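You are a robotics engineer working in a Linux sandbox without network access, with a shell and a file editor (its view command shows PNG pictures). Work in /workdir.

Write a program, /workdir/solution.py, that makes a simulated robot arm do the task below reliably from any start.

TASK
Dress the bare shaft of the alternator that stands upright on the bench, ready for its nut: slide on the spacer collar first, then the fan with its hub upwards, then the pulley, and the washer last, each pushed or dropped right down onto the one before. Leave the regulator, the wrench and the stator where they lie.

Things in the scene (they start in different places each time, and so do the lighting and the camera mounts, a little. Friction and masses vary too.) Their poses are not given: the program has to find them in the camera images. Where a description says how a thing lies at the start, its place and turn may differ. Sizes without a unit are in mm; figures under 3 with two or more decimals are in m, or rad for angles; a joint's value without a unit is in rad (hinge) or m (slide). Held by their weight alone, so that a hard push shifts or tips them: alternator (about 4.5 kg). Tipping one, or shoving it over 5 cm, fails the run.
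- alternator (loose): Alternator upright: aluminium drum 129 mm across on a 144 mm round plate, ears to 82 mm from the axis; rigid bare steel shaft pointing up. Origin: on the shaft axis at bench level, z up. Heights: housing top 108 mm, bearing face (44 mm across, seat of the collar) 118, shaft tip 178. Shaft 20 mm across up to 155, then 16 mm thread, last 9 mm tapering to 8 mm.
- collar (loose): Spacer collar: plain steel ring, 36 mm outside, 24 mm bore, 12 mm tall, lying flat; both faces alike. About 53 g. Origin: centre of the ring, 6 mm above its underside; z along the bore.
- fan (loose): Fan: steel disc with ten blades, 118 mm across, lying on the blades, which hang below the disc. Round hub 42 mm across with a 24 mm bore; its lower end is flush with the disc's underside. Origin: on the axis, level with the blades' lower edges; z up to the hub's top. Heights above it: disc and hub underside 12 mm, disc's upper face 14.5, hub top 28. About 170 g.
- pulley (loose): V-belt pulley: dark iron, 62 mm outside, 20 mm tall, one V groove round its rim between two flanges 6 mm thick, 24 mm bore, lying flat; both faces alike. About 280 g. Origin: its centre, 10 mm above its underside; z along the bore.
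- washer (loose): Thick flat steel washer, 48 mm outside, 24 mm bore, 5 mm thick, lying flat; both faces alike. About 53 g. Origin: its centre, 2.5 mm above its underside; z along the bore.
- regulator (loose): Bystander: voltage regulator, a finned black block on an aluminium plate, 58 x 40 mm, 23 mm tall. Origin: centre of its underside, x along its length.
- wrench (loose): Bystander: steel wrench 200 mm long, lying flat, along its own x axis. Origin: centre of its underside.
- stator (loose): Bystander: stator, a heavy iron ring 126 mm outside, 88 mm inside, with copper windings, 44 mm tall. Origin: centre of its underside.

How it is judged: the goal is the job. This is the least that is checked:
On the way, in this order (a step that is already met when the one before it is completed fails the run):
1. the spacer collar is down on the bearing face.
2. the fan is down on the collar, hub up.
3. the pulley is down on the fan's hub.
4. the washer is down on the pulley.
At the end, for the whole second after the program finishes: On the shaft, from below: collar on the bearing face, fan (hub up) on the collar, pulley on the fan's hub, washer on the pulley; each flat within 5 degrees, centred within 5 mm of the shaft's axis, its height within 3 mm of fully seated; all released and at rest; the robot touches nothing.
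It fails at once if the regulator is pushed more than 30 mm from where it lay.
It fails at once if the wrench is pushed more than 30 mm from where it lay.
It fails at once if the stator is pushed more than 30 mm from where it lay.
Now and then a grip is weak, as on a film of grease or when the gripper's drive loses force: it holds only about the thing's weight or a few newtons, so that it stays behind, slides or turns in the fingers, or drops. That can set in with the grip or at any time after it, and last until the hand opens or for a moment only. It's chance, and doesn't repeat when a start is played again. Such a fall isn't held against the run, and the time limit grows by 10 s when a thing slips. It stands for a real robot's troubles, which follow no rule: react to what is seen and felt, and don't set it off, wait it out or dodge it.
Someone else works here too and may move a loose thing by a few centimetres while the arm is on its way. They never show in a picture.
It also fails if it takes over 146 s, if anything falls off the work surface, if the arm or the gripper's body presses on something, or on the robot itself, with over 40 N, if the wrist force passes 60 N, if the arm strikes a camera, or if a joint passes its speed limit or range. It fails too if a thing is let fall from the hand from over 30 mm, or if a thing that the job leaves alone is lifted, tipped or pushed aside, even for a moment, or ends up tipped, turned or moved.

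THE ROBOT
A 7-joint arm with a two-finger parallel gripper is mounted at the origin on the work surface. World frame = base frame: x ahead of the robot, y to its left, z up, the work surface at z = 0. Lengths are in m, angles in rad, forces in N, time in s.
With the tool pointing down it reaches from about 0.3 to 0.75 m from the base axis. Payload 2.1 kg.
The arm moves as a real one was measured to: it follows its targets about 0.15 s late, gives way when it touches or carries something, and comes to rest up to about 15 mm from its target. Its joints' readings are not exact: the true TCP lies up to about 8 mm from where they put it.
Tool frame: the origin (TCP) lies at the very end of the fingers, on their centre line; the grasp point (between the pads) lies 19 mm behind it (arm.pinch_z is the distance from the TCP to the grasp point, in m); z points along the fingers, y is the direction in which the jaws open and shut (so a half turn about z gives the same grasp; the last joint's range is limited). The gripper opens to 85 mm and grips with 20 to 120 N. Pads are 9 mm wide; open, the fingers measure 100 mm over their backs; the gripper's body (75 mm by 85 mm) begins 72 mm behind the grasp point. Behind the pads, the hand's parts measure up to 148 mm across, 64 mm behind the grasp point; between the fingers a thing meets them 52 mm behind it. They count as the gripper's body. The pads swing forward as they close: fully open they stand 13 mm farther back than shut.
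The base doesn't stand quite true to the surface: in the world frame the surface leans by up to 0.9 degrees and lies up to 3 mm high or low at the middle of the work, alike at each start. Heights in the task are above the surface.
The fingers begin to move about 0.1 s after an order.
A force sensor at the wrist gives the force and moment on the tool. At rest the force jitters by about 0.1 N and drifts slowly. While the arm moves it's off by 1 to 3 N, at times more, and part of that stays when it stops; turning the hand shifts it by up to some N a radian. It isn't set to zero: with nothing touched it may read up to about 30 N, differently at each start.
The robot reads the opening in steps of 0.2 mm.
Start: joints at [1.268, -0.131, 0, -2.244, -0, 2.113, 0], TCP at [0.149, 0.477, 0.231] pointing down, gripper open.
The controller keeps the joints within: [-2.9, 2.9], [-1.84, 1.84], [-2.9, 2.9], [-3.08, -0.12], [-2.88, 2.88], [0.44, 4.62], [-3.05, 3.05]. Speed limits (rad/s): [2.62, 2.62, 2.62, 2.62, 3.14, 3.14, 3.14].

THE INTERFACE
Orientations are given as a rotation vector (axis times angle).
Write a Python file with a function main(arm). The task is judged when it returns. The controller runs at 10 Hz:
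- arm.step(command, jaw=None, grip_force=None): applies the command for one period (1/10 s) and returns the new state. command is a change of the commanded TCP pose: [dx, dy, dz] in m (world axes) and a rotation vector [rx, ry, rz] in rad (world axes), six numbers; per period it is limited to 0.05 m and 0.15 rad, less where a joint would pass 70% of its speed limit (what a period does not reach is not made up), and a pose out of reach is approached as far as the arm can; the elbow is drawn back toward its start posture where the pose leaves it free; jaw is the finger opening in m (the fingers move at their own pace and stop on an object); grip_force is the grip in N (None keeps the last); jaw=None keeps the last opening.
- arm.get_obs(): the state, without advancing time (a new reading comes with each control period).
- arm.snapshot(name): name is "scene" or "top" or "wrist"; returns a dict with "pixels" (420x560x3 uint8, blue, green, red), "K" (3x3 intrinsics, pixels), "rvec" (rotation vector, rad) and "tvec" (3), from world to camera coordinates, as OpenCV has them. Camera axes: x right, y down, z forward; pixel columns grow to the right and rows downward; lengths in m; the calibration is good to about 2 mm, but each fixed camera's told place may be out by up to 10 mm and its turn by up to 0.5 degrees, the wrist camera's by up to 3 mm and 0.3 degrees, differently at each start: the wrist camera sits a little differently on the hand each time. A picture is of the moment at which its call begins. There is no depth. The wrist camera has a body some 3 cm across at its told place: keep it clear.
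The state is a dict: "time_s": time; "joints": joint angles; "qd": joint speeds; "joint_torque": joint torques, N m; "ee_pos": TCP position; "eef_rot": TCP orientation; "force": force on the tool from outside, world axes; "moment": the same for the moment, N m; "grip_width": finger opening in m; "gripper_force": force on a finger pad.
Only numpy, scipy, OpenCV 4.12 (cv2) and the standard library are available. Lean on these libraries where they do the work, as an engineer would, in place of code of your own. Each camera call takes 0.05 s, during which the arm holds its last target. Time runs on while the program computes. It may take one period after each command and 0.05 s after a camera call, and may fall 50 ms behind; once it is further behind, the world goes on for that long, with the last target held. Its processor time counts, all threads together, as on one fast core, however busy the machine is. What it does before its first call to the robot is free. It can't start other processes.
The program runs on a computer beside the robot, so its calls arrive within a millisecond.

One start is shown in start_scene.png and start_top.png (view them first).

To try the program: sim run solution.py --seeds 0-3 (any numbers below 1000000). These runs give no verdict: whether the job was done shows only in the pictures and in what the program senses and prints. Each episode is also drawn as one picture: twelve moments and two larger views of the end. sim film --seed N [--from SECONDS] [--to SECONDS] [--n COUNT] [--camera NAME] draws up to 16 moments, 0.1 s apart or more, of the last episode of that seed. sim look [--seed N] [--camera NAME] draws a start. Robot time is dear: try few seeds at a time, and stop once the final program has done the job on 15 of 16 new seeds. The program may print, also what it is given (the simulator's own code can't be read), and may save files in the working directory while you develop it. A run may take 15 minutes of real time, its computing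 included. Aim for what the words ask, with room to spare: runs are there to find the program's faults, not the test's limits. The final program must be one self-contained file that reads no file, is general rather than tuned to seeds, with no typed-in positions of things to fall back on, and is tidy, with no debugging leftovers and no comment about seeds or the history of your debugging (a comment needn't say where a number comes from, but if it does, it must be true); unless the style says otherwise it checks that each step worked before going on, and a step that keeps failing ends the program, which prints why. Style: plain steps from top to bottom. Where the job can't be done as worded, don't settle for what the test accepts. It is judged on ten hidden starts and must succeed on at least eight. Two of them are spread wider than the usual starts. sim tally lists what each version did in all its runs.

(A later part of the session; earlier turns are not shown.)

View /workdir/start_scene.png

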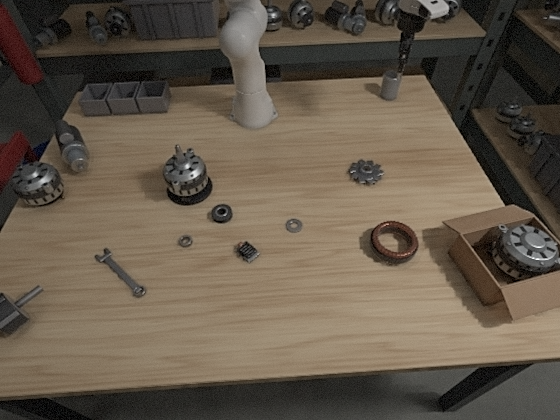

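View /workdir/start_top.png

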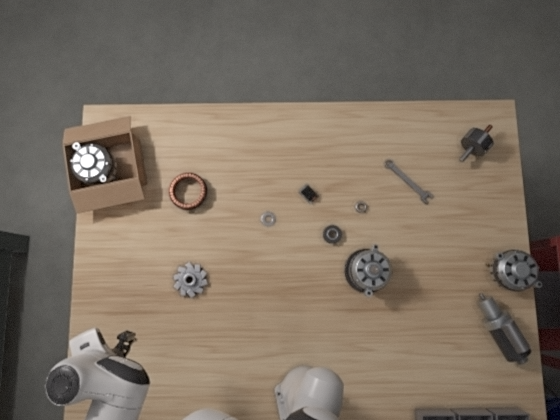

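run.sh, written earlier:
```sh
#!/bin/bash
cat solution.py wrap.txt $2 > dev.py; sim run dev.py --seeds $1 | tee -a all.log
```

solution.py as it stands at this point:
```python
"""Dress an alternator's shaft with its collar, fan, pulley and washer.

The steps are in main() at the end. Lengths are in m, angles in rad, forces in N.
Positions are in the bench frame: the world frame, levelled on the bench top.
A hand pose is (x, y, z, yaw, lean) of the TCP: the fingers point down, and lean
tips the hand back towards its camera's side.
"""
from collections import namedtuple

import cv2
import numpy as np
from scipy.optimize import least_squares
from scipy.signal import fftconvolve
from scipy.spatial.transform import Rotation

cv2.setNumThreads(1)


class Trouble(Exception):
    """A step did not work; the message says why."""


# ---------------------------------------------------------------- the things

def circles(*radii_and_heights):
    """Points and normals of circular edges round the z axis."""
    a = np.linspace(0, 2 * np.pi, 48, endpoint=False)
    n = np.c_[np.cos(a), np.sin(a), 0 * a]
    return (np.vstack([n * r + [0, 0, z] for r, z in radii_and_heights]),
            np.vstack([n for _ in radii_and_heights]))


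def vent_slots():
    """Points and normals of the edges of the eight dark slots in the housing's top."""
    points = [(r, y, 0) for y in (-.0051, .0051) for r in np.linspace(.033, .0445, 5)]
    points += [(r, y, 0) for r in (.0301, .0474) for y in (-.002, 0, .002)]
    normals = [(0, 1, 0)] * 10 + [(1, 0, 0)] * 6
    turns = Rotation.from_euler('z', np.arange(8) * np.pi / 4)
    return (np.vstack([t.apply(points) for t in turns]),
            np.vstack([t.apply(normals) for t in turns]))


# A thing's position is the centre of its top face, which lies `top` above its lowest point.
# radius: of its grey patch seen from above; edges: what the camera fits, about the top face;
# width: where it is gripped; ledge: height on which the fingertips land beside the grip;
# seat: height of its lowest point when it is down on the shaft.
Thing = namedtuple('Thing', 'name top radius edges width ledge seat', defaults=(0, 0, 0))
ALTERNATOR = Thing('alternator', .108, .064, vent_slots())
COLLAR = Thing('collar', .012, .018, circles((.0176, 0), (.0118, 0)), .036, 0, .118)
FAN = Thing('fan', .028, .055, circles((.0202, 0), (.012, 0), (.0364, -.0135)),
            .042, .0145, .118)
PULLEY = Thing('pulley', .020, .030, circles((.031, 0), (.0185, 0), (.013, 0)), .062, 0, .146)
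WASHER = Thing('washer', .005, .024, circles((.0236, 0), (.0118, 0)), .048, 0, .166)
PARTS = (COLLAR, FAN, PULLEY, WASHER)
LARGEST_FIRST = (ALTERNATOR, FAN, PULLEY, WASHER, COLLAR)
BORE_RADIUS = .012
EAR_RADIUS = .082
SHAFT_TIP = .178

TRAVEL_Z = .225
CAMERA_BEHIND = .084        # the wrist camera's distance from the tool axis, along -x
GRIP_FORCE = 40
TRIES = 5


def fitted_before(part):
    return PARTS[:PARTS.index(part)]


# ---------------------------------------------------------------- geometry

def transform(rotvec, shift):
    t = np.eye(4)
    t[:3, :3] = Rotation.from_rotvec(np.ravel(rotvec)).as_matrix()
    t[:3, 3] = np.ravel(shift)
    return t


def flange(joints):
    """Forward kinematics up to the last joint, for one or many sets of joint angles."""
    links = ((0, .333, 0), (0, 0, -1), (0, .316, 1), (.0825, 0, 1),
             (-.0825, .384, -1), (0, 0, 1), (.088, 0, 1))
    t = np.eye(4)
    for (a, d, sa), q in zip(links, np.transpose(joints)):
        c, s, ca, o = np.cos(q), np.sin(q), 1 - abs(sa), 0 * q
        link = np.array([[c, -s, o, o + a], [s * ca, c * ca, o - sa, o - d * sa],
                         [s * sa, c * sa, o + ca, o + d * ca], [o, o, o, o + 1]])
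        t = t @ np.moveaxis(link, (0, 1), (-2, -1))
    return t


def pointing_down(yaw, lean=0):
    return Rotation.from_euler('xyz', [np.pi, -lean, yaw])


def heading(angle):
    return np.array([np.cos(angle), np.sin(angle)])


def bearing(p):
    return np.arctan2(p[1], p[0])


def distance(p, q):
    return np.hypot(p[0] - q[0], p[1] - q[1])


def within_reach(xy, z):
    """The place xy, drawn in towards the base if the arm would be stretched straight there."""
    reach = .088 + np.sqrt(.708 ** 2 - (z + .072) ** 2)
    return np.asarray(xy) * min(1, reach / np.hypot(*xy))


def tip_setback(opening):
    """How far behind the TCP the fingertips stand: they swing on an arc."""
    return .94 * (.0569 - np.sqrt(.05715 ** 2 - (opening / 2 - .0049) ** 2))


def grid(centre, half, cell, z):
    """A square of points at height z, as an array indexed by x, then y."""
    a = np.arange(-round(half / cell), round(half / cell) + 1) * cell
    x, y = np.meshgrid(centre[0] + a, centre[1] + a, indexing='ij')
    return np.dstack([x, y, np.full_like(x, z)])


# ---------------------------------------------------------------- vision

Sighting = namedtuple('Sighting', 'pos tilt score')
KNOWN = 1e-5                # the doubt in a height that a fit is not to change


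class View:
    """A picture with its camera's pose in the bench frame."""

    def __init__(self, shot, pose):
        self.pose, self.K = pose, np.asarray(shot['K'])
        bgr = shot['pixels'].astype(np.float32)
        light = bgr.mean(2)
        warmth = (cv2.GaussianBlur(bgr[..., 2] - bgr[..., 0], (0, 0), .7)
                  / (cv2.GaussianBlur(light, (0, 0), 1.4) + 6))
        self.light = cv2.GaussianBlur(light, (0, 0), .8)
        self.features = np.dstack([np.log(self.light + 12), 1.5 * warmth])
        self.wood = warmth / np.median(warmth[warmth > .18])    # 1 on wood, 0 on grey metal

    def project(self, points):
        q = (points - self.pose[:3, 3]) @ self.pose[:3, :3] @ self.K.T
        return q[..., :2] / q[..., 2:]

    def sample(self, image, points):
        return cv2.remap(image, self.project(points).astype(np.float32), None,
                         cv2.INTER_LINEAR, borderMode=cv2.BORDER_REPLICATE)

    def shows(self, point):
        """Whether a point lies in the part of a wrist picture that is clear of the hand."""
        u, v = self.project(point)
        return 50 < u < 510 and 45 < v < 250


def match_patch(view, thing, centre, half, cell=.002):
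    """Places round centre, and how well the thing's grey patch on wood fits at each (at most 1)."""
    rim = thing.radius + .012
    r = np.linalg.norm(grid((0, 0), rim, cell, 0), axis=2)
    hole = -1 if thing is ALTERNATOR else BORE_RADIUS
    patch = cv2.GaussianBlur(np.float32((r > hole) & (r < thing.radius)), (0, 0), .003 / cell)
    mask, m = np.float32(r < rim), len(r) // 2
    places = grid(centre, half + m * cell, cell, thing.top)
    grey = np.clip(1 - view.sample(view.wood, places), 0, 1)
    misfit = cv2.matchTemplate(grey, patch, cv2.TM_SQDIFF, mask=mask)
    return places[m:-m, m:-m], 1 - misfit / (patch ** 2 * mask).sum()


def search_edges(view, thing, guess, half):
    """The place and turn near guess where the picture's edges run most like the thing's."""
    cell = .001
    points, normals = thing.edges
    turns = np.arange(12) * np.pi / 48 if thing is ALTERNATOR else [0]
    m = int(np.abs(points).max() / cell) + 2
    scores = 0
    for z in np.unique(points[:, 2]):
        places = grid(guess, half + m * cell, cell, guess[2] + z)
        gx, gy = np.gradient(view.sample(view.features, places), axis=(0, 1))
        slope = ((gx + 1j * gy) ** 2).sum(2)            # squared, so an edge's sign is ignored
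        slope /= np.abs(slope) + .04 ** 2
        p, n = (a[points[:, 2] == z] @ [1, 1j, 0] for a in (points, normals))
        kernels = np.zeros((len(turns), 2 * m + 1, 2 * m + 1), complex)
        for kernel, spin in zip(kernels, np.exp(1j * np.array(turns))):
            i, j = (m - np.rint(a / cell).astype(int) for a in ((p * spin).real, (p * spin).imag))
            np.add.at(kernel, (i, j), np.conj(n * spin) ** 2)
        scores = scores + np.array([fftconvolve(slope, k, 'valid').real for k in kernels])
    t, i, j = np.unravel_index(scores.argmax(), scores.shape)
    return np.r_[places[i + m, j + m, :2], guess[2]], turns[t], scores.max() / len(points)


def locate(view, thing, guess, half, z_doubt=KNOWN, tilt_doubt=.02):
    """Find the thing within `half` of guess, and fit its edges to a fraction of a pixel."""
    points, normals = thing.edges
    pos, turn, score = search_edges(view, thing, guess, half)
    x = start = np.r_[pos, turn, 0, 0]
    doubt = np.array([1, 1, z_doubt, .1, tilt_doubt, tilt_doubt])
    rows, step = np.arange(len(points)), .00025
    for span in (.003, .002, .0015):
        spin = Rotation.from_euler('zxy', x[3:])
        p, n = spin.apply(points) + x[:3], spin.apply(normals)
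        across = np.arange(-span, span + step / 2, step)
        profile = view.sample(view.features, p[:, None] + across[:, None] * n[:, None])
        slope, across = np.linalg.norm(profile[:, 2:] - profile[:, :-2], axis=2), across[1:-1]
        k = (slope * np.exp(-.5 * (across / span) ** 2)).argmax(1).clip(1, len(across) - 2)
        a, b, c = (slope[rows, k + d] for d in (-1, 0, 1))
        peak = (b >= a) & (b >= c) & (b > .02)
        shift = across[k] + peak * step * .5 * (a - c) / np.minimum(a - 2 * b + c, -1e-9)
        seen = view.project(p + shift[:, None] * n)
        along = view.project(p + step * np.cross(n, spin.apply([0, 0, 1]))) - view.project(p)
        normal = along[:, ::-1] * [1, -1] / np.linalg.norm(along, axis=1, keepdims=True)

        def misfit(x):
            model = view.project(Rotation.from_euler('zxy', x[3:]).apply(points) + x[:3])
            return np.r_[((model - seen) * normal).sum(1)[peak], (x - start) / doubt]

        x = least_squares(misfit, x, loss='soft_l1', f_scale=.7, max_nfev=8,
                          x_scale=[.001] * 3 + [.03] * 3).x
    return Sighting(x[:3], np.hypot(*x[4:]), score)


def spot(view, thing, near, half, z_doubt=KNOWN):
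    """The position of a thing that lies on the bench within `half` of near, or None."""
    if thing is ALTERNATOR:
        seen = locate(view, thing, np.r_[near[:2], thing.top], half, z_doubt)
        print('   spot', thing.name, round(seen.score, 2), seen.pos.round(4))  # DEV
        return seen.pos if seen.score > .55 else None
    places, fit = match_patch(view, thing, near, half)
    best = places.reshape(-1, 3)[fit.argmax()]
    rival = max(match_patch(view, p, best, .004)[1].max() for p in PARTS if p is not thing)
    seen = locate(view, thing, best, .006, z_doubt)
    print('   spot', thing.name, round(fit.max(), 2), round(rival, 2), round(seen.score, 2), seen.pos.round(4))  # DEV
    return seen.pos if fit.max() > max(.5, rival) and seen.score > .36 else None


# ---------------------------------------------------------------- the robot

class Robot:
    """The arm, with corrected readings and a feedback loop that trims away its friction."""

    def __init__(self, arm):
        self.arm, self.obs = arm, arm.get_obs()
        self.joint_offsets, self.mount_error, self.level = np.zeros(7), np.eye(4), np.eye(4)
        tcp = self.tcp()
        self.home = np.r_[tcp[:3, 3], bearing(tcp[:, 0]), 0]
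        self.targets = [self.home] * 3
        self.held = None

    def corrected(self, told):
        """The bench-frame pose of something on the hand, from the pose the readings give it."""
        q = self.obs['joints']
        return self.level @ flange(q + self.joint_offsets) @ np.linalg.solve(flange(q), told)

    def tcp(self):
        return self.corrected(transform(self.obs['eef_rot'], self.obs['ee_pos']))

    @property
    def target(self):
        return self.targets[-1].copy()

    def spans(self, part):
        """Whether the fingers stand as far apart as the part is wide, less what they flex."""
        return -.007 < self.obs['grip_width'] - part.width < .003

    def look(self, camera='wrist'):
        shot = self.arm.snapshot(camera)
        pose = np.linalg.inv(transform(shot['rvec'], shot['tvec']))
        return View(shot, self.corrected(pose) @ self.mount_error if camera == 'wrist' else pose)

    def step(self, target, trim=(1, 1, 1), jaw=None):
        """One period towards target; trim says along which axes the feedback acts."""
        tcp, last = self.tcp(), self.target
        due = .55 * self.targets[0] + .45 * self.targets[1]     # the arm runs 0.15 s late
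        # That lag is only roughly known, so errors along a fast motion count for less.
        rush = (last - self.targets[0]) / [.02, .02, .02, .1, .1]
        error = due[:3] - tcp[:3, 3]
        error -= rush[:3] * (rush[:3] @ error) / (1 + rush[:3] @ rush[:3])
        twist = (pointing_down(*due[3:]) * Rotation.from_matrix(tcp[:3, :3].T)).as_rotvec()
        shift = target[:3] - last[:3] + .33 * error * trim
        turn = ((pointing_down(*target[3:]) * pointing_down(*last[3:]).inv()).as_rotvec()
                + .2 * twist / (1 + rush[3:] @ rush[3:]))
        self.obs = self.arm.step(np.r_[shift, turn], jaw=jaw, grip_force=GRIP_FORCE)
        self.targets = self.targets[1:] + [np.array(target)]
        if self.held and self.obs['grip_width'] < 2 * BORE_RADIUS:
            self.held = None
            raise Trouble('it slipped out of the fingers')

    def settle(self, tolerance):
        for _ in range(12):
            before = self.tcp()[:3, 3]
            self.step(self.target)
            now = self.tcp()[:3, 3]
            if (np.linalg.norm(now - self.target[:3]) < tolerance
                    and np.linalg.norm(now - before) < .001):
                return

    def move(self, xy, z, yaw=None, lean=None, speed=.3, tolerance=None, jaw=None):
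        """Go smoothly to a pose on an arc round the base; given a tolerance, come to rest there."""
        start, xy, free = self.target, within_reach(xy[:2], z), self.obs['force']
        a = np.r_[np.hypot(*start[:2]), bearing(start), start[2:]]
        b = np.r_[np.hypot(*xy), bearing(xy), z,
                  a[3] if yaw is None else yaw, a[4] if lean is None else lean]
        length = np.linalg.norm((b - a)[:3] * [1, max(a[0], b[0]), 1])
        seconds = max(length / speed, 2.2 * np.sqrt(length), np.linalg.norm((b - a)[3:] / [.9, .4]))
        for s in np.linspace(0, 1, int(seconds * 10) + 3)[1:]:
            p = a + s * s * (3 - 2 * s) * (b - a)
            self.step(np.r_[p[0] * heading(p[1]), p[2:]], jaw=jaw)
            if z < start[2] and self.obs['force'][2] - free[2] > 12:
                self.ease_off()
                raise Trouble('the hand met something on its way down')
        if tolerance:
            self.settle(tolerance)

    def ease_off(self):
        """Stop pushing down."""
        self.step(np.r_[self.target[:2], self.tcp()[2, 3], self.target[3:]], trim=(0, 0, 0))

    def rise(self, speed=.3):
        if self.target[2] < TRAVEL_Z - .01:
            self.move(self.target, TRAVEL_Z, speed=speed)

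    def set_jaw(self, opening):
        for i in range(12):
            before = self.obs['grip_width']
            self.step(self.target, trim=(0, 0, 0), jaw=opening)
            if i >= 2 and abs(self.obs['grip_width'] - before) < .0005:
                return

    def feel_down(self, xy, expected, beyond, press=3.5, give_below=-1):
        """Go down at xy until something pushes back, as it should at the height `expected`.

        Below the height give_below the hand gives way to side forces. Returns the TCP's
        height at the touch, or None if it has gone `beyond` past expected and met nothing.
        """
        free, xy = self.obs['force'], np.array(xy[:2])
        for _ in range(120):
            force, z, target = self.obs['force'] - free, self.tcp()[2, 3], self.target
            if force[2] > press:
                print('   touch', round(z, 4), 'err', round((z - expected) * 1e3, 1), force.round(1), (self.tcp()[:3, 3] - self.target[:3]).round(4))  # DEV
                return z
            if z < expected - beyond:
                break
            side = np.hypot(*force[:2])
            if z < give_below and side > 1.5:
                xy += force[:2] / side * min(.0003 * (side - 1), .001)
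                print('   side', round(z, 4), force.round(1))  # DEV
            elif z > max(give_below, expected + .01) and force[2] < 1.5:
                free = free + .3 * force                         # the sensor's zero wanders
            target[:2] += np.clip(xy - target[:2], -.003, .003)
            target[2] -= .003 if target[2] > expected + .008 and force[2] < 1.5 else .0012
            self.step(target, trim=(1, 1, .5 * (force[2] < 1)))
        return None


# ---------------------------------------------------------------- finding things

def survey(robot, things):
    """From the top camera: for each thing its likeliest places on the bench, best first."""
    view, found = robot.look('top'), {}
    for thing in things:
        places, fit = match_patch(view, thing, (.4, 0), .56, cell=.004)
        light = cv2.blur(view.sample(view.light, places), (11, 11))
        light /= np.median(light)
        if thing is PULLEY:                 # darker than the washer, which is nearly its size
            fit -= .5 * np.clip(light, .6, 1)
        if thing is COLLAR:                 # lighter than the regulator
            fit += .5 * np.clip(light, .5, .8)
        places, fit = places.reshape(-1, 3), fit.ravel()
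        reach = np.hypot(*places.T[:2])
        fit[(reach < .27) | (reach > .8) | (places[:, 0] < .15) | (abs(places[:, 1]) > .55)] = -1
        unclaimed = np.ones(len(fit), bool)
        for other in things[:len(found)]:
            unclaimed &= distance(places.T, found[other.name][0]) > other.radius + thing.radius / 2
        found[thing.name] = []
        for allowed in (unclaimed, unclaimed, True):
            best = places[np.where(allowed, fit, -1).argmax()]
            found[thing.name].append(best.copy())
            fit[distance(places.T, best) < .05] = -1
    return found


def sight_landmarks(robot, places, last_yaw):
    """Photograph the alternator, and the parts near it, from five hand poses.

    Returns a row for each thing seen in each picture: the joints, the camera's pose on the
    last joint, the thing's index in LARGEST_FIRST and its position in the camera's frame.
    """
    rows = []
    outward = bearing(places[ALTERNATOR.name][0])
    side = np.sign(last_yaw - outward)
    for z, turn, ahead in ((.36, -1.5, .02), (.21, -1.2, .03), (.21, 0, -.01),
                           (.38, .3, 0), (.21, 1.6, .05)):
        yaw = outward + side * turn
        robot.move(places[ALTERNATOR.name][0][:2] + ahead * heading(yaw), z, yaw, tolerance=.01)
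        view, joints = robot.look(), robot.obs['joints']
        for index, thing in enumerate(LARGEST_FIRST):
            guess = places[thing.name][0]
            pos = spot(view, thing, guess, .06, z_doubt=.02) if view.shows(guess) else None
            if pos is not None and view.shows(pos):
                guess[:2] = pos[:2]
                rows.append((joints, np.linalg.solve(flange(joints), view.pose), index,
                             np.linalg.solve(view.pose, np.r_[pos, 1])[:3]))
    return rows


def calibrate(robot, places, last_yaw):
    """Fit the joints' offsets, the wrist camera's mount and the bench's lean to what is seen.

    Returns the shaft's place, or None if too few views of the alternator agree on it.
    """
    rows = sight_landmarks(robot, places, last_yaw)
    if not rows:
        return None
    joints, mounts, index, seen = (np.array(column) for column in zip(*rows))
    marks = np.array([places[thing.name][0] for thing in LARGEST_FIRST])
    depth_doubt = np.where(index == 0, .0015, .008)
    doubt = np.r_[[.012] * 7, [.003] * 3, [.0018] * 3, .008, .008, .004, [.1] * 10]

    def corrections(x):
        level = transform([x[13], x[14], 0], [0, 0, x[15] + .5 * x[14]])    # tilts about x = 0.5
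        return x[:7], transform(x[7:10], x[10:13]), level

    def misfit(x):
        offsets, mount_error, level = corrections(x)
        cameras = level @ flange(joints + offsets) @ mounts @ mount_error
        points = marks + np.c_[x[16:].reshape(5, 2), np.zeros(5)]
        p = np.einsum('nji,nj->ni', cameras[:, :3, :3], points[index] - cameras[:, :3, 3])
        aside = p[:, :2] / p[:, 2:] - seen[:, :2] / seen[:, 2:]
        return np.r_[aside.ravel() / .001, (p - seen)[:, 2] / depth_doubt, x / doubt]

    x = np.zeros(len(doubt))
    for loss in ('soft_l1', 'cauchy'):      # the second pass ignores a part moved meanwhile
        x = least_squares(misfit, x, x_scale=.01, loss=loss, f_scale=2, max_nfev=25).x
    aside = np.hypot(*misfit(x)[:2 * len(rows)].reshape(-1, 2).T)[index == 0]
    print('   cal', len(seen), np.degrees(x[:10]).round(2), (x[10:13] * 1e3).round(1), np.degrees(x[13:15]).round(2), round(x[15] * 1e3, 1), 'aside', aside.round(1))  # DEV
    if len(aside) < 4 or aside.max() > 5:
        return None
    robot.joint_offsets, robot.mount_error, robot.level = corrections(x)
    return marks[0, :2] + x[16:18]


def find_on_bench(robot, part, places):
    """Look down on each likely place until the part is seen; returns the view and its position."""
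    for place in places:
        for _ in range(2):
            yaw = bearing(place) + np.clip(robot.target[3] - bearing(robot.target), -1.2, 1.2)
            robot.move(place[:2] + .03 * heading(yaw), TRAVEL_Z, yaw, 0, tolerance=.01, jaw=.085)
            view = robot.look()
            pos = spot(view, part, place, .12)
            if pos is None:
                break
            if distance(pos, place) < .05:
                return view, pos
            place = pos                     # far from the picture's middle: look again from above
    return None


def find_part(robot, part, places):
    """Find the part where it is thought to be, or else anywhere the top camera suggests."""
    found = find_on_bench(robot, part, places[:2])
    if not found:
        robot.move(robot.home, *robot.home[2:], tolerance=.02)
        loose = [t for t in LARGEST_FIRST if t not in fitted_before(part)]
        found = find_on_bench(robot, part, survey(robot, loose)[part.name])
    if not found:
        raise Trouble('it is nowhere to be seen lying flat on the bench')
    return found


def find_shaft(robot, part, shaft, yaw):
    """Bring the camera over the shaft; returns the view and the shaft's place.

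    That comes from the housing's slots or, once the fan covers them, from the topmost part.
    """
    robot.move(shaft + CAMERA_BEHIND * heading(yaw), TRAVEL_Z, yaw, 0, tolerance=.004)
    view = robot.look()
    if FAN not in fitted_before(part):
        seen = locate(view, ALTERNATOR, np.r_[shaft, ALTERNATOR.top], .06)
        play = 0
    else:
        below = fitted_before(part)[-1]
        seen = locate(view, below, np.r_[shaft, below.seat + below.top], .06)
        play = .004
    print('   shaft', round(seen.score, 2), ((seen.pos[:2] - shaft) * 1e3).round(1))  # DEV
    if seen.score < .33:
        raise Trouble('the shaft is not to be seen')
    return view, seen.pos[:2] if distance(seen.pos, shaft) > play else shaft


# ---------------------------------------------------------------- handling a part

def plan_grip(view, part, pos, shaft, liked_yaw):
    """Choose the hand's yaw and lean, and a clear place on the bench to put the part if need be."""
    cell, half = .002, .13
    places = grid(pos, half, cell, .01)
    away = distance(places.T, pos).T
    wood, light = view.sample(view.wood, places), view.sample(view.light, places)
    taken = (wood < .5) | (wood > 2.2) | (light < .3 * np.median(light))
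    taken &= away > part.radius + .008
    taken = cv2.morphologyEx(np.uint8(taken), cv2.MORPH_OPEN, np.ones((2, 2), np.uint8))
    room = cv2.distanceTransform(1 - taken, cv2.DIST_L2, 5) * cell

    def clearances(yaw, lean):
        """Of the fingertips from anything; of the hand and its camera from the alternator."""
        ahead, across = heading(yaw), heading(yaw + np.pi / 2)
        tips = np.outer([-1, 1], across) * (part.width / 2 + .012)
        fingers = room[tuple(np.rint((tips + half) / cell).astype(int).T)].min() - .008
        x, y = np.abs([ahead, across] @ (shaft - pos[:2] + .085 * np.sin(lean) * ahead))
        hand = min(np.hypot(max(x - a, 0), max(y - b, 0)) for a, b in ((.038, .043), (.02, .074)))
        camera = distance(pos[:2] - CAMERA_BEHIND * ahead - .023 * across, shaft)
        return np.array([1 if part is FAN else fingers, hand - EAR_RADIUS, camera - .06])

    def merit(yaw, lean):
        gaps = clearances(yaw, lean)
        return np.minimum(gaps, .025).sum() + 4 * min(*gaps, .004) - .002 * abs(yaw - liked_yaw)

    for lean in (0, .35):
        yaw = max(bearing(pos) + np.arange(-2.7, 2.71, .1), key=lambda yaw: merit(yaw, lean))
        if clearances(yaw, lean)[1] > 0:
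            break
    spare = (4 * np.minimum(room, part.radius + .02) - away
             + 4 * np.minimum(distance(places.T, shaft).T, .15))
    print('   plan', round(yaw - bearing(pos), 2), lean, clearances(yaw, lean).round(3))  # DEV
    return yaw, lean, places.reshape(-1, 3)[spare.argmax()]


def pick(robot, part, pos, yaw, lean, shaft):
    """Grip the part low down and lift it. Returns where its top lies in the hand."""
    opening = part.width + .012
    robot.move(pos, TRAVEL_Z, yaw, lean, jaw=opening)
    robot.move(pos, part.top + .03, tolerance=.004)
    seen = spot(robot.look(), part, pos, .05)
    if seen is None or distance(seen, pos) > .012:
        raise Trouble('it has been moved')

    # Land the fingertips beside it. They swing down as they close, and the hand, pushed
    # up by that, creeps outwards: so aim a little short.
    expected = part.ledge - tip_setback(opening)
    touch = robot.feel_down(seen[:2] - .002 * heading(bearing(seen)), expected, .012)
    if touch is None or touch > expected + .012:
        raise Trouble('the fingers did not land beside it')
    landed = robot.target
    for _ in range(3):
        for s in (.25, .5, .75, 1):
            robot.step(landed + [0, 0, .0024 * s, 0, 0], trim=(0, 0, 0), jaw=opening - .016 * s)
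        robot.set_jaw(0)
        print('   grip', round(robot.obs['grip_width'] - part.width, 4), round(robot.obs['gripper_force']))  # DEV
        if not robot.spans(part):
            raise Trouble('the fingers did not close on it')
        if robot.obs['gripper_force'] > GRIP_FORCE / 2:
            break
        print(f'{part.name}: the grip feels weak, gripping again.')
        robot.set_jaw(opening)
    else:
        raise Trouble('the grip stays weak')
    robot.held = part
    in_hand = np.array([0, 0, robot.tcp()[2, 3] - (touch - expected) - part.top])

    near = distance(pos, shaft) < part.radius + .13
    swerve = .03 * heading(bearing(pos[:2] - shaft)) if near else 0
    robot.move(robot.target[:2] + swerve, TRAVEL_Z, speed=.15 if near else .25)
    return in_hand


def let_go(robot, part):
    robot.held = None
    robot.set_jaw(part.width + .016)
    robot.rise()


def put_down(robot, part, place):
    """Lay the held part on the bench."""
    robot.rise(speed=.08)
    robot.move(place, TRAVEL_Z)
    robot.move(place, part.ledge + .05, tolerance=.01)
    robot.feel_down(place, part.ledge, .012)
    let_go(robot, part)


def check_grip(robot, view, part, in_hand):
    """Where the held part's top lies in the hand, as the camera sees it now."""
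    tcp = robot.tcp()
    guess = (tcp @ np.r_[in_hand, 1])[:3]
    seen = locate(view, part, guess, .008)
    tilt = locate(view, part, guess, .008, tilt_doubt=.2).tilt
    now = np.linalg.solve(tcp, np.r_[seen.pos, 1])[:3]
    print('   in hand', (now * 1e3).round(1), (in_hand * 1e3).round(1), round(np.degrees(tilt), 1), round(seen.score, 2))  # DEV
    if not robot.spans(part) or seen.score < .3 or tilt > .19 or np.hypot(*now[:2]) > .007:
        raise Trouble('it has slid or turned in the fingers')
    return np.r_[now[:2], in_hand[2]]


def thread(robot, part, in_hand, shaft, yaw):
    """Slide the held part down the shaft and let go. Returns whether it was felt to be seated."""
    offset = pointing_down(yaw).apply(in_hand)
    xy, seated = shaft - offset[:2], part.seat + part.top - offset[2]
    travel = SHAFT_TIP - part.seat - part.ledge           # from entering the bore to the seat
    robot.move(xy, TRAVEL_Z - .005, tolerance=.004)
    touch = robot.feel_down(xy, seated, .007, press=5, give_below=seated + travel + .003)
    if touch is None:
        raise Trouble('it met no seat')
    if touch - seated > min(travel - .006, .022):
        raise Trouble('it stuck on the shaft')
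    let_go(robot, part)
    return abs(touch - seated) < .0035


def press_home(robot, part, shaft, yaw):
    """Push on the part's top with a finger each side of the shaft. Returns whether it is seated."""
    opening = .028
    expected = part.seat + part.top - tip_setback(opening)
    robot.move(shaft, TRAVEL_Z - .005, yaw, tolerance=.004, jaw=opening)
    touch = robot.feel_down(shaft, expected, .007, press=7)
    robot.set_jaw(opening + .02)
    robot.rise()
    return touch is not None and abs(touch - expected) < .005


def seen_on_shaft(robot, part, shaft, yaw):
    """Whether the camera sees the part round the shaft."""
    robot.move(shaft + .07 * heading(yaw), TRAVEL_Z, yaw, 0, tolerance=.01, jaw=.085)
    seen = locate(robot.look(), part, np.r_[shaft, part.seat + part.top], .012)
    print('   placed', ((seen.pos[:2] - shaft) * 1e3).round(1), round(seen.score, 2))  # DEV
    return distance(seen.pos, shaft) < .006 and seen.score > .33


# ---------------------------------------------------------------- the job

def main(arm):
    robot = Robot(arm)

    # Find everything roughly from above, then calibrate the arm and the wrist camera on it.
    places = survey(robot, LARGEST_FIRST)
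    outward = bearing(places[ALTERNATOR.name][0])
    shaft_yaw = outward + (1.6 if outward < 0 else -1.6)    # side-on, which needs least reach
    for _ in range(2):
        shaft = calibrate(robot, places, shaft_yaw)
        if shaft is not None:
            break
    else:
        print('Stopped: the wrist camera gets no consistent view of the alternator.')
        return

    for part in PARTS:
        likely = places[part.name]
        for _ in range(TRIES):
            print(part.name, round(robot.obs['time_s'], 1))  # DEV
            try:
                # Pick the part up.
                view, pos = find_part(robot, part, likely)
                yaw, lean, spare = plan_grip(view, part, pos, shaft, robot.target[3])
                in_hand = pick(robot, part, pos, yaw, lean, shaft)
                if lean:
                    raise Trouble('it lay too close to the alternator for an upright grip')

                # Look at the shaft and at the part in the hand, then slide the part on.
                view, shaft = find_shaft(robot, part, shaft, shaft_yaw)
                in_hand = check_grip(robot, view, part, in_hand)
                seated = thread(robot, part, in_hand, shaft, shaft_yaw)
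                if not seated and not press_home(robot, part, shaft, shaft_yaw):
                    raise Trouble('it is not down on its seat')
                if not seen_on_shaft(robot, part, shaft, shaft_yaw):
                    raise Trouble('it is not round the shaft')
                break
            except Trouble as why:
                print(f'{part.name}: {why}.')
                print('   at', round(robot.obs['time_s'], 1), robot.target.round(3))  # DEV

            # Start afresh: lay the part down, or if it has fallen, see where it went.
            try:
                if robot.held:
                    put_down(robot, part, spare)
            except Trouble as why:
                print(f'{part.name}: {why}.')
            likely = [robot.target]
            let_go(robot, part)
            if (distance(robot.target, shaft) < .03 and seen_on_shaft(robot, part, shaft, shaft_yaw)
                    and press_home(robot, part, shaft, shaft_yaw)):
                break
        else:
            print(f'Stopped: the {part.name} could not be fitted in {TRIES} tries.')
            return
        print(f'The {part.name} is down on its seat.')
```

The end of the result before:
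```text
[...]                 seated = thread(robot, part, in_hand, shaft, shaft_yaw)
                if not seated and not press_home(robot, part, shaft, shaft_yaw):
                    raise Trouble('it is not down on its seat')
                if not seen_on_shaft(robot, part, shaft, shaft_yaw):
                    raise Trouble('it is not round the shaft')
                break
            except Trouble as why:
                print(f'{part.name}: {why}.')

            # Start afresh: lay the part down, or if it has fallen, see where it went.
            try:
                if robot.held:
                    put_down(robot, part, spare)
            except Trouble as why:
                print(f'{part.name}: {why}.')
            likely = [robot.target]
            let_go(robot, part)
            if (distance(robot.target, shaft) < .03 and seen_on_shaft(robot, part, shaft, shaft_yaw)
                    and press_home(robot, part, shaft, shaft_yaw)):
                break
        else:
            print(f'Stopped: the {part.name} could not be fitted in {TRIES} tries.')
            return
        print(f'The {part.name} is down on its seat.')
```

```bash
cd /workdir; python3 - <<'E'
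s=open('solution.py').read()
def rep(a,b):
    global s
    assert s.count(a)==1,a
    s=s.replace(a,b)
rep("if z < start[2] and self.obs","if z < min(start[2], SHAFT_TIP) and self.obs")
rep("""    return distance(seen.pos, shaft) < .006 and seen.score > .33
""","""    least = .7 if part is WASHER else .33       # the bare pulley looks somewhat like the washer
    return distance(seen.pos, shaft) < .006 and seen.score > least


def start_afresh(robot, part, spare, shaft, yaw):
    \"\"\"Empty the hand after a failed try. Returns whether the part is on its seat after all.\"\"\"
    if robot.held:
        put_down(robot, part, spare)
        return False
    let_go(robot, part)
    return (distance(robot.target, shaft) < .03 and seen_on_shaft(robot, part, shaft, yaw)
            and press_home(robot, part, shaft, yaw))
""")
rep("""    travel = SHAFT_TIP - part.seat - part.ledge           # from entering the bore to the seat
""","""    travel = SHAFT_TIP - part.seat - part.ledge         # about how far it slides on the shaft
""")
rep("give_below=seated + travel + .003","give_below=seated + travel + .004")
rep("""    if touch - seated > min(travel - .006, .022):
""","""    if touch - seated > min(travel - .006, .022):       # too high up to let it drop
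""")
rep("""        likely = places[part.name]
        for _ in range(TRIES):
            print(part.name, round(robot.obs['time_s'], 1))  # DEV
            try:
""","""        likely, spare, problem = places[part.name], None, None
        for _ in range(TRIES):
            print(part.name, round(robot.obs['time_s'], 1))  # DEV
            try:
                # After a failed try, empty the hand and look for the part beneath it first.
                if problem:
                    if start_afresh(robot, part, spare, shaft, shaft_yaw):
                        break
                    likely = [robot.target]

""")
a=s.index("            except Trouble as why:\n                print(f'{part.name}: {why}.')\n                print('   at'")
s=s[:a]+'''            except Trouble as why:
                problem = str(why)
                print(f'{part.name}: {problem}.')
        else:
            print(f'Stopped: the {part.name} could not be fitted in {TRIES} tries: {problem}.')
            return
        print(f'The {part.name} is down on its seat.')
'''
rep("""                seated = thread(robot, part, in_hand, shaft, shaft_yaw)
                if not seated""","""                seated = thread(robot, part, in_hand, shaft, shaft_yaw)

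                # Make sure that it is right down, and round the shaft.
                if not seated""")
rep("""def find_on_bench(robot, part, places):
    \"\"\"Look down on each likely place until the part is seen; returns the view and its position.\"\"\"
""","""def find_on_bench(robot, part, places):
    \"\"\"Look down on each likely place until the part is seen: (view, position), or None.\"\"\"
""")
rep("""    if thing is ALTERNATOR:
        seen = locate""","""    if thing is ALTERNATOR:
        seen = locate""")
rep('''"""Places round centre, and how well the thing's grey patch on wood fits at each (at most 1)."""''','''"""Places round centre, and how well the thing's grey patch on wood fits at each (up to 1)."""''')
rep('''"""Go smoothly to a pose on an arc round the base; given a tolerance, come to rest there."""''','''"""Go smoothly to a pose on an arc round the base; given a tolerance, settle there."""''')
rep('''"""Choose the hand's yaw and lean, and a clear place on the bench to put the part if need be."""''','''"""Choose the hand's yaw and lean, and a clear place to put the part down if need be."""''')
rep("""        fit[(reach < .27) | (reach > .8) | (places[:, 0] < .15) | (abs(places[:, 1]) > .55)] = -1
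""","""        fit[(reach < .27) | (reach > .8) | (places[:, 0] < .15) | (abs(places[:, 1]) > .55)] = -1
""")
rep("""        seconds = max(length / speed, 2.2 * np.sqrt(length), np.linalg.norm((b - a)[3:] / [.9, .4]))
""","""        turning = np.linalg.norm((b - a)[3:] / [.9, .4])
        seconds = max(length / speed, 2.2 * np.sqrt(length), turning)
""")
rep("""        play = .004
""","""        play = .004                     # a part need not sit centred on the shaft
""")
open('solution_dev.py','w').write(s)
open('solution.py','w').write(''.join(l for l in s.splitlines(True) if '# DEV' not in l))
E
sed -i 's/cat solution.py/cat solution_dev.py/' run.sh; awk 'length>100' solution.py; wc -l solution.py; sed -n 1,/'^def find_on_bench'/p solution.py; sim run solution.py --seeds 1000-1007 | tee final.log
```

```text
682 solution.py
"""Dress an alternator's shaft with its collar, fan, pulley and washer.

The steps are in main() at the end. Lengths are in m, angles in rad, forces in N.
Positions are in the bench frame: the world frame, levelled on the bench top.
A hand pose is (x, y, z, yaw, lean) of the TCP: the fingers point down, and lean
tips the hand back towards its camera's side.
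"""
from collections import namedtuple

import cv2
import numpy as np
from scipy.optimize import least_squares
from scipy.signal import fftconvolve
from scipy.spatial.transform import Rotation

cv2.setNumThreads(1)


class Trouble(Exception):
    """A step did not work; the message says why."""


# ---------------------------------------------------------------- the things

def circles(*radii_and_heights):
    """Points and normals of circular edges round the z axis."""
    a = np.linspace(0, 2 * np.pi, 48, endpoint=False)
    n = np.c_[np.cos(a), np.sin(a), 0 * a]
    return (np.vstack([n * r + [0, 0, z] for r, z in radii_and_heights]),
            np.vstack([n for _ in radii_and_heights]))


def vent_slots():
    """Points and normals of the edges of the eight dark slots in the housing's top."""
    points = [(r, y, 0) for y in (-.0051, .0051) for r in np.linspace(.033, .0445, 5)]
    points += [(r, y, 0) for r in (.0301, .0474) for y in (-.002, 0, .002)]
    normals = [(0, 1, 0)] * 10 + [(1, 0, 0)] * 6
    turns = Rotation.from_euler('z', np.arange(8) * np.pi / 4)
    return (np.vstack([t.apply(points) for t in turns]),
            np.vstack([t.apply(normals) for t in turns]))


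# A thing's position is the centre of its top face, which lies `top` above its lowest point.
# radius: of its grey patch seen from above; edges: what the camera fits, about the top face;
# width: where it is gripped; ledge: height on which the fingertips land beside the grip;
# seat: height of its lowest point when it is down on the shaft.
Thing = namedtuple('Thing', 'name top radius edges width ledge seat', defaults=(0, 0, 0))
ALTERNATOR = Thing('alternator', .108, .064, vent_slots())
COLLAR = Thing('collar', .012, .018, circles((.0176, 0), (.0118, 0)), .036, 0, .118)
FAN = Thing('fan', .028, .055, circles((.0202, 0), (.012, 0), (.0364, -.0135)),
            .042, .0145, .118)
PULLEY = Thing('pulley', .020, .030, circles((.031, 0), (.0185, 0), (.013, 0)), .062, 0, .146)
WASHER = Thing('washer', .005, .024, circles((.0236, 0), (.0118, 0)), .048, 0, .166)
PARTS = (COLLAR, FAN, PULLEY, WASHER)
LARGEST_FIRST = (ALTERNATOR, FAN, PULLEY, WASHER, COLLAR)
BORE_RADIUS = .012
EAR_RADIUS = .082
SHAFT_TIP = .178

TRAVEL_Z = .225
CAMERA_BEHIND = .084        # the wrist camera's distance from the tool axis, along -x
GRIP_FORCE = 40
TRIES = 5


def fitted_before(part):
    return PARTS[:PARTS.index(part)]


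# ---------------------------------------------------------------- geometry

def transform(rotvec, shift):
    t = np.eye(4)
    t[:3, :3] = Rotation.from_rotvec(np.ravel(rotvec)).as_matrix()
    t[:3, 3] = np.ravel(shift)
    return t


def flange(joints):
    """Forward kinematics up to the last joint, for one or many sets of joint angles."""
    links = ((0, .333, 0), (0, 0, -1), (0, .316, 1), (.0825, 0, 1),
             (-.0825, .384, -1), (0, 0, 1), (.088, 0, 1))
    t = np.eye(4)
    for (a, d, sa), q in zip(links, np.transpose(joints)):
        c, s, ca, o = np.cos(q), np.sin(q), 1 - abs(sa), 0 * q
        link = np.array([[c, -s, o, o + a], [s * ca, c * ca, o - sa, o - d * sa],
                         [s * sa, c * sa, o + ca, o + d * ca], [o, o, o, o + 1]])
        t = t @ np.moveaxis(link, (0, 1), (-2, -1))
    return t


def pointing_down(yaw, lean=0):
    return Rotation.from_euler('xyz', [np.pi, -lean, yaw])


def heading(angle):
    return np.array([np.cos(angle), np.sin(angle)])


def bearing(p):
    return np.arctan2(p[1], p[0])


def distance(p, q):
    return np.hypot(p[0] - q[0], p[1] - q[1])


def within_reach(xy, z):
    """The place xy, drawn in towards the base if the arm would be stretched straight there."""
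    reach = .088 + np.sqrt(.708 ** 2 - (z + .072) ** 2)
    return np.asarray(xy) * min(1, reach / np.hypot(*xy))


def tip_setback(opening):
    """How far behind the TCP the fingertips stand: they swing on an arc."""
    return .94 * (.0569 - np.sqrt(.05715 ** 2 - (opening / 2 - .0049) ** 2))


def grid(centre, half, cell, z):
    """A square of points at height z, as an array indexed by x, then y."""
    a = np.arange(-round(half / cell), round(half / cell) + 1) * cell
    x, y = np.meshgrid(centre[0] + a, centre[1] + a, indexing='ij')
    return np.dstack([x, y, np.full_like(x, z)])


# ---------------------------------------------------------------- vision

Sighting = namedtuple('Sighting', 'pos tilt score')
KNOWN = 1e-5                # the doubt in a height that a fit is not to change


class View:
    """A picture with its camera's pose in the bench frame."""

    def __init__(self, shot, pose):
        self.pose, self.K = pose, np.asarray(shot['K'])
        bgr = shot['pixels'].astype(np.float32)
        light = bgr.mean(2)
        warmth = (cv2.GaussianBlur(bgr[..., 2] - bgr[..., 0], (0, 0), .7)
                  / (cv2.GaussianBlur(light, (0, 0), 1.4) + 6))
        self.light = cv2.GaussianBlur(light, (0, 0), .8)
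        self.features = np.dstack([np.log(self.light + 12), 1.5 * warmth])
        self.wood = warmth / np.median(warmth[warmth > .18])    # 1 on wood, 0 on grey metal

    def project(self, points):
        q = (points - self.pose[:3, 3]) @ self.pose[:3, :3] @ self.K.T
        return q[..., :2] / q[..., 2:]

    def sample(self, image, points):
        return cv2.remap(image, self.project(points).astype(np.float32), None,
                         cv2.INTER_LINEAR, borderMode=cv2.BORDER_REPLICATE)

    def shows(self, point):
        """Whether a point lies in the part of a wrist picture that is clear of the hand."""
        u, v = self.project(point)
        return 50 < u < 510 and 45 < v < 250


def match_patch(view, thing, centre, half, cell=.002):
    """Places round centre, and how well the thing's grey patch on wood fits at each (up to 1)."""
    rim = thing.radius + .012
    r = np.linalg.norm(grid((0, 0), rim, cell, 0), axis=2)
    hole = -1 if thing is ALTERNATOR else BORE_RADIUS
    patch = cv2.GaussianBlur(np.float32((r > hole) & (r < thing.radius)), (0, 0), .003 / cell)
    mask, m = np.float32(r < rim), len(r) // 2
    places = grid(centre, half + m * cell, cell, thing.top)
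    grey = np.clip(1 - view.sample(view.wood, places), 0, 1)
    misfit = cv2.matchTemplate(grey, patch, cv2.TM_SQDIFF, mask=mask)
    return places[m:-m, m:-m], 1 - misfit / (patch ** 2 * mask).sum()


def search_edges(view, thing, guess, half):
    """The place and turn near guess where the picture's edges run most like the thing's."""
    cell = .001
    points, normals = thing.edges
    turns = np.arange(12) * np.pi / 48 if thing is ALTERNATOR else [0]
    m = int(np.abs(points).max() / cell) + 2
    scores = 0
    for z in np.unique(points[:, 2]):
        places = grid(guess, half + m * cell, cell, guess[2] + z)
        gx, gy = np.gradient(view.sample(view.features, places), axis=(0, 1))
        slope = ((gx + 1j * gy) ** 2).sum(2)            # squared, so an edge's sign is ignored
        slope /= np.abs(slope) + .04 ** 2
        p, n = (a[points[:, 2] == z] @ [1, 1j, 0] for a in (points, normals))
        kernels = np.zeros((len(turns), 2 * m + 1, 2 * m + 1), complex)
        for kernel, spin in zip(kernels, np.exp(1j * np.array(turns))):
            i, j = (m - np.rint(a / cell).astype(int) for a in ((p * spin).real, (p * spin).imag))
            np.add.at(kernel, (i, j), np.conj(n * spin) ** 2)
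        scores = scores + np.array([fftconvolve(slope, k, 'valid').real for k in kernels])
    t, i, j = np.unravel_index(scores.argmax(), scores.shape)
    return np.r_[places[i + m, j + m, :2], guess[2]], turns[t], scores.max() / len(points)


def locate(view, thing, guess, half, z_doubt=KNOWN, tilt_doubt=.02):
    """Find the thing within `half` of guess, and fit its edges to a fraction of a pixel."""
    points, normals = thing.edges
    pos, turn, score = search_edges(view, thing, guess, half)
    x = start = np.r_[pos, turn, 0, 0]
    doubt = np.array([1, 1, z_doubt, .1, tilt_doubt, tilt_doubt])
    rows, step = np.arange(len(points)), .00025
    for span in (.003, .002, .0015):
        spin = Rotation.from_euler('zxy', x[3:])
        p, n = spin.apply(points) + x[:3], spin.apply(normals)
        across = np.arange(-span, span + step / 2, step)
        profile = view.sample(view.features, p[:, None] + across[:, None] * n[:, None])
        slope, across = np.linalg.norm(profile[:, 2:] - profile[:, :-2], axis=2), across[1:-1]
        k = (slope * np.exp(-.5 * (across / span) ** 2)).argmax(1).clip(1, len(across) - 2)
        a, b, c = (slope[rows, k + d] for d in (-1, 0, 1))
        peak = (b >= a) & (b >= c) & (b > .02)
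        shift = across[k] + peak * step * .5 * (a - c) / np.minimum(a - 2 * b + c, -1e-9)
        seen = view.project(p + shift[:, None] * n)
        along = view.project(p + step * np.cross(n, spin.apply([0, 0, 1]))) - view.project(p)
        normal = along[:, ::-1] * [1, -1] / np.linalg.norm(along, axis=1, keepdims=True)

        def misfit(x):
            model = view.project(Rotation.from_euler('zxy', x[3:]).apply(points) + x[:3])
            return np.r_[((model - seen) * normal).sum(1)[peak], (x - start) / doubt]

        x = least_squares(misfit, x, loss='soft_l1', f_scale=.7, max_nfev=8,
                          x_scale=[.001] * 3 + [.03] * 3).x
    return Sighting(x[:3], np.hypot(*x[4:]), score)


def spot(view, thing, near, half, z_doubt=KNOWN):
    """The position of a thing that lies on the bench within `half` of near, or None."""
    if thing is ALTERNATOR:
        seen = locate(view, thing, np.r_[near[:2], thing.top], half, z_doubt)
        return seen.pos if seen.score > .55 else None
    places, fit = match_patch(view, thing, near, half)
    best = places.reshape(-1, 3)[fit.argmax()]
    rival = max(match_patch(view, p, best, .004)[1].max() for p in PARTS if p is not thing)
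    seen = locate(view, thing, best, .006, z_doubt)
    return seen.pos if fit.max() > max(.5, rival) and seen.score > .36 else None


# ---------------------------------------------------------------- the robot

class Robot:
    """The arm, with corrected readings and a feedback loop that trims away its friction."""

    def __init__(self, arm):
        self.arm, self.obs = arm, arm.get_obs()
        self.joint_offsets, self.mount_error, self.level = np.zeros(7), np.eye(4), np.eye(4)
        tcp = self.tcp()
        self.home = np.r_[tcp[:3, 3], bearing(tcp[:, 0]), 0]
        self.targets = [self.home] * 3
        self.held = None

    def corrected(self, told):
        """The bench-frame pose of something on the hand, from the pose the readings give it."""
        q = self.obs['joints']
        return self.level @ flange(q + self.joint_offsets) @ np.linalg.solve(flange(q), told)

    def tcp(self):
        return self.corrected(transform(self.obs['eef_rot'], self.obs['ee_pos']))

    @property
    def target(self):
        return self.targets[-1].copy()

    def spans(self, part):
        """Whether the fingers stand as far apart as the part is wide, less what they flex."""
        return -.007 < self.obs['grip_width'] - part.width < .003

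    def look(self, camera='wrist'):
        shot = self.arm.snapshot(camera)
        pose = np.linalg.inv(transform(shot['rvec'], shot['tvec']))
        return View(shot, self.corrected(pose) @ self.mount_error if camera == 'wrist' else pose)

    def step(self, target, trim=(1, 1, 1), jaw=None):
        """One period towards target; trim says along which axes the feedback acts."""
        tcp, last = self.tcp(), self.target
        due = .55 * self.targets[0] + .45 * self.targets[1]     # the arm runs 0.15 s late
        # That lag is only roughly known, so errors along a fast motion count for less.
        rush = (last - self.targets[0]) / [.02, .02, .02, .1, .1]
        error = due[:3] - tcp[:3, 3]
        error -= rush[:3] * (rush[:3] @ error) / (1 + rush[:3] @ rush[:3])
        twist = (pointing_down(*due[3:]) * Rotation.from_matrix(tcp[:3, :3].T)).as_rotvec()
        shift = target[:3] - last[:3] + .33 * error * trim
        turn = ((pointing_down(*target[3:]) * pointing_down(*last[3:]).inv()).as_rotvec()
                + .2 * twist / (1 + rush[3:] @ rush[3:]))
        self.obs = self.arm.step(np.r_[shift, turn], jaw=jaw, grip_force=GRIP_FORCE)
        self.targets = self.targets[1:] + [np.array(target)]
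        if self.held and self.obs['grip_width'] < 2 * BORE_RADIUS:
            self.held = None
            raise Trouble('it slipped out of the fingers')

    def settle(self, tolerance):
        for _ in range(12):
            before = self.tcp()[:3, 3]
            self.step(self.target)
            now = self.tcp()[:3, 3]
            if (np.linalg.norm(now - self.target[:3]) < tolerance
                    and np.linalg.norm(now - before) < .001):
                return

    def move(self, xy, z, yaw=None, lean=None, speed=.3, tolerance=None, jaw=None):
        """Go smoothly to a pose on an arc round the base; given a tolerance, settle there."""
        start, xy, free = self.target, within_reach(xy[:2], z), self.obs['force']
        a = np.r_[np.hypot(*start[:2]), bearing(start), start[2:]]
        b = np.r_[np.hypot(*xy), bearing(xy), z,
                  a[3] if yaw is None else yaw, a[4] if lean is None else lean]
        length = np.linalg.norm((b - a)[:3] * [1, max(a[0], b[0]), 1])
        turning = np.linalg.norm((b - a)[3:] / [.9, .4])
        seconds = max(length / speed, 2.2 * np.sqrt(length), turning)
        for s in np.linspace(0, 1, int(seconds * 10) + 3)[1:]:
            p = a + s * s * (3 - 2 * s) * (b - a)
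            self.step(np.r_[p[0] * heading(p[1]), p[2:]], jaw=jaw)
            if z < min(start[2], SHAFT_TIP) and self.obs['force'][2] - free[2] > 12:
                self.ease_off()
                raise Trouble('the hand met something on its way down')
        if tolerance:
            self.settle(tolerance)

    def ease_off(self):
        """Stop pushing down."""
        self.step(np.r_[self.target[:2], self.tcp()[2, 3], self.target[3:]], trim=(0, 0, 0))

    def rise(self, speed=.3):
        if self.target[2] < TRAVEL_Z - .01:
            self.move(self.target, TRAVEL_Z, speed=speed)

    def set_jaw(self, opening):
        for i in range(12):
            before = self.obs['grip_width']
            self.step(self.target, trim=(0, 0, 0), jaw=opening)
            if i >= 2 and abs(self.obs['grip_width'] - before) < .0005:
                return

    def feel_down(self, xy, expected, beyond, press=3.5, give_below=-1):
        """Go down at xy until something pushes back, as it should at the height `expected`.

        Below the height give_below the hand gives way to side forces. Returns the TCP's
        height at the touch, or None if it has gone `beyond` past expected and met nothing.
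        """
        free, xy = self.obs['force'], np.array(xy[:2])
        for _ in range(120):
            force, z, target = self.obs['force'] - free, self.tcp()[2, 3], self.target
            if force[2] > press:
                return z
            if z < expected - beyond:
                break
            side = np.hypot(*force[:2])
            if z < give_below and side > 1.5:
                xy += force[:2] / side * min(.0003 * (side - 1), .001)
            elif z > max(give_below, expected + .01) and force[2] < 1.5:
                free = free + .3 * force                         # the sensor's zero wanders
            target[:2] += np.clip(xy - target[:2], -.003, .003)
            target[2] -= .003 if target[2] > expected + .008 and force[2] < 1.5 else .0012
            self.step(target, trim=(1, 1, .5 * (force[2] < 1)))
        return None


# ---------------------------------------------------------------- finding things

def survey(robot, things):
    """From the top camera: for each thing its likeliest places on the bench, best first."""
    view, found = robot.look('top'), {}
    for thing in things:
        places, fit = match_patch(view, thing, (.4, 0), .56, cell=.004)
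        light = cv2.blur(view.sample(view.light, places), (11, 11))
        light /= np.median(light)
        if thing is PULLEY:                 # darker than the washer, which is nearly its size
            fit -= .5 * np.clip(light, .6, 1)
        if thing is COLLAR:                 # lighter than the regulator
            fit += .5 * np.clip(light, .5, .8)
        places, fit = places.reshape(-1, 3), fit.ravel()
        reach = np.hypot(*places.T[:2])
        fit[(reach < .27) | (reach > .8) | (places[:, 0] < .15) | (abs(places[:, 1]) > .55)] = -1
        unclaimed = np.ones(len(fit), bool)
        for other in things[:len(found)]:
            unclaimed &= distance(places.T, found[other.name][0]) > other.radius + thing.radius / 2
        found[thing.name] = []
        for allowed in (unclaimed, unclaimed, True):
            best = places[np.where(allowed, fit, -1).argmax()]
            found[thing.name].append(best.copy())
            fit[distance(places.T, best) < .05] = -1
    return found


def sight_landmarks(robot, places, last_yaw):
    """Photograph the alternator, and the parts near it, from five hand poses.

    Returns a row for each thing seen in each picture: the joints, the camera's pose on the
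    last joint, the thing's index in LARGEST_FIRST and its position in the camera's frame.
    """
    rows = []
    outward = bearing(places[ALTERNATOR.name][0])
    side = np.sign(last_yaw - outward)
    for z, turn, ahead in ((.36, -1.5, .02), (.21, -1.2, .03), (.21, 0, -.01),
                           (.38, .3, 0), (.21, 1.6, .05)):
        yaw = outward + side * turn
        robot.move(places[ALTERNATOR.name][0][:2] + ahead * heading(yaw), z, yaw, tolerance=.01)
        view, joints = robot.look(), robot.obs['joints']
        for index, thing in enumerate(LARGEST_FIRST):
            guess = places[thing.name][0]
            pos = spot(view, thing, guess, .06, z_doubt=.02) if view.shows(guess) else None
            if pos is not None and view.shows(pos):
                guess[:2] = pos[:2]
                rows.append((joints, np.linalg.solve(flange(joints), view.pose), index,
                             np.linalg.solve(view.pose, np.r_[pos, 1])[:3]))
    return rows


def calibrate(robot, places, last_yaw):
    """Fit the joints' offsets, the wrist camera's mount and the bench's lean to what is seen.

    Returns the shaft's place, or None if too few views of the alternator agree on it.
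    """
    rows = sight_landmarks(robot, places, last_yaw)
    if not rows:
        return None
    joints, mounts, index, seen = (np.array(column) for column in zip(*rows))
    marks = np.array([places[thing.name][0] for thing in LARGEST_FIRST])
    depth_doubt = np.where(index == 0, .0015, .008)
    doubt = np.r_[[.012] * 7, [.003] * 3, [.0018] * 3, .008, .008, .004, [.1] * 10]

    def corrections(x):
        level = transform([x[13], x[14], 0], [0, 0, x[15] + .5 * x[14]])    # tilts about x = 0.5
        return x[:7], transform(x[7:10], x[10:13]), level

    def misfit(x):
        offsets, mount_error, level = corrections(x)
        cameras = level @ flange(joints + offsets) @ mounts @ mount_error
        points = marks + np.c_[x[16:].reshape(5, 2), np.zeros(5)]
        p = np.einsum('nji,nj->ni', cameras[:, :3, :3], points[index] - cameras[:, :3, 3])
        aside = p[:, :2] / p[:, 2:] - seen[:, :2] / seen[:, 2:]
        return np.r_[aside.ravel() / .001, (p - seen)[:, 2] / depth_doubt, x / doubt]

    x = np.zeros(len(doubt))
    for loss in ('soft_l1', 'cauchy'):      # the second pass ignores a part moved meanwhile
        x = least_squares(misfit, x, x_scale=.01, loss=loss, f_scale=2, max_nfev=25).x
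    aside = np.hypot(*misfit(x)[:2 * len(rows)].reshape(-1, 2).T)[index == 0]
    if len(aside) < 4 or aside.max() > 5:
        return None
    robot.joint_offsets, robot.mount_error, robot.level = corrections(x)
    return marks[0, :2] + x[16:18]


def find_on_bench(robot, part, places):
seed 1000: ran (86.0 s, 0.3 s of it while the program computed)
  peaks (forces smoothed over 0.04 s; joint_speed as a share of its limit): {'wrist_N': 20.95, 'joint_speed': 0.36}; upsets: ['collar was moved 30 mm at 1.0 s']
  printed:
    The collar is down on its seat.
    The fan is down on its seat.
    The pulley is down on its seat.
    The washer is down on its seat.
seed 1001: ran (87.4 s, 0.3 s of it while the program computed)
  peaks (forces smoothed over 0.04 s; joint_speed as a share of its limit): {'wrist_N': 18.45, 'joint_speed': 0.43}; upsets: ['collar was moved 31 mm at 12.3 s']
  printed:
    collar: it has been moved.
    The collar is down on its seat.
    The fan is down on its seat.
    The pulley is down on its seat.
    The washer is down on its seat.
seed 1002: ran (86.53 s, 0.33 s of it while the program computed)
  peaks (forces smoothed over 0.04 s; joint_speed as a share of its limit): {'wrist_N': 26.86, 'joint_speed': 0.37}
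  printed:
    The collar is down on its seat.
    The fan is down on its seat.
    The pulley is down on its seat.
    The washer is down on its seat.
seed 1003: ran (87.32 s, 0.32 s of it while the program computed)
  peaks (forces smoothed over 0.04 s; joint_speed as a share of its limit): {'wrist_N': 17.33, 'joint_speed': 0.39}; upsets: ['collar was moved 34 mm at 3.7 s']
  printed:
    The collar is down on its seat.
    The fan is down on its seat.
    The pulley is down on its seat.
    The washer is down on its seat.
seed 1004: ran (86.27 s, 0.27 s of it while the program computed)
  peaks (forces smoothed over 0.04 s; joint_speed as a share of its limit): {'wrist_N': 20.03, 'joint_speed': 0.36}; upsets: ['collar was moved 32 mm at 12.1 s']
  printed:
    The collar is down on its seat.
    The fan is down on its seat.
    The pulley is down on its seat.
    The washer is down on its seat.
seed 1005: ran (86.9 s, 0.3 s of it while the program computed)
  peaks (forces smoothed over 0.04 s; joint_speed as a share of its limit): {'wrist_N': 20.82, 'joint_speed': 0.42}
  printed:
    The collar is down on its seat.
    The fan is down on its seat.
    The pulley is down on its seat.
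    The washer is down on its seat.
seed 1006: ran (86.65 s, 0.25 s of it while the program computed)
  peaks (forces smoothed over 0.04 s; joint_speed as a share of its limit): {'wrist_N': 17.39, 'joint_speed': 0.36}; upsets: ['collar was moved 27 mm at 12.0 s']
  printed:
    The collar is down on its seat.
    The fan is down on its seat.
    The pulley is down on its seat.
    The washer is down on its seat.
seed 1007: ran (83.98 s, 0.28 s of it while the program computed)
  peaks (forces smoothed over 0.04 s; joint_speed as a share of its limit): {'wrist_N': 20.46, 'joint_speed': 0.36}; upsets: ['collar was moved 19 mm at 12.6 s']
  printed:
    The collar is down on its seat.
    The fan is down on its seat.
    The pulley is down on its seat.
    The washer is down on its seat.
seed 1000 drawn, picture: /workdir/pics/film_30_1000.png
seed 1001 drawn, picture: /workdir/pics/film_30_1001.png
seed 1002 drawn, picture: /workdir/pics/film_30_1002.png
seed 1003 drawn, picture: /workdir/pics/film_30_1003.png
seed 1004 drawn, picture: /workdir/pics/film_30_1004.png
seed 1005 drawn, picture: /workdir/pics/film_30_1005.png
seed 1006 drawn, picture: /workdir/pics/film_30_1006.png
seed 1007 drawn, picture: /workdir/pics/film_30_1007.png
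8 run
```

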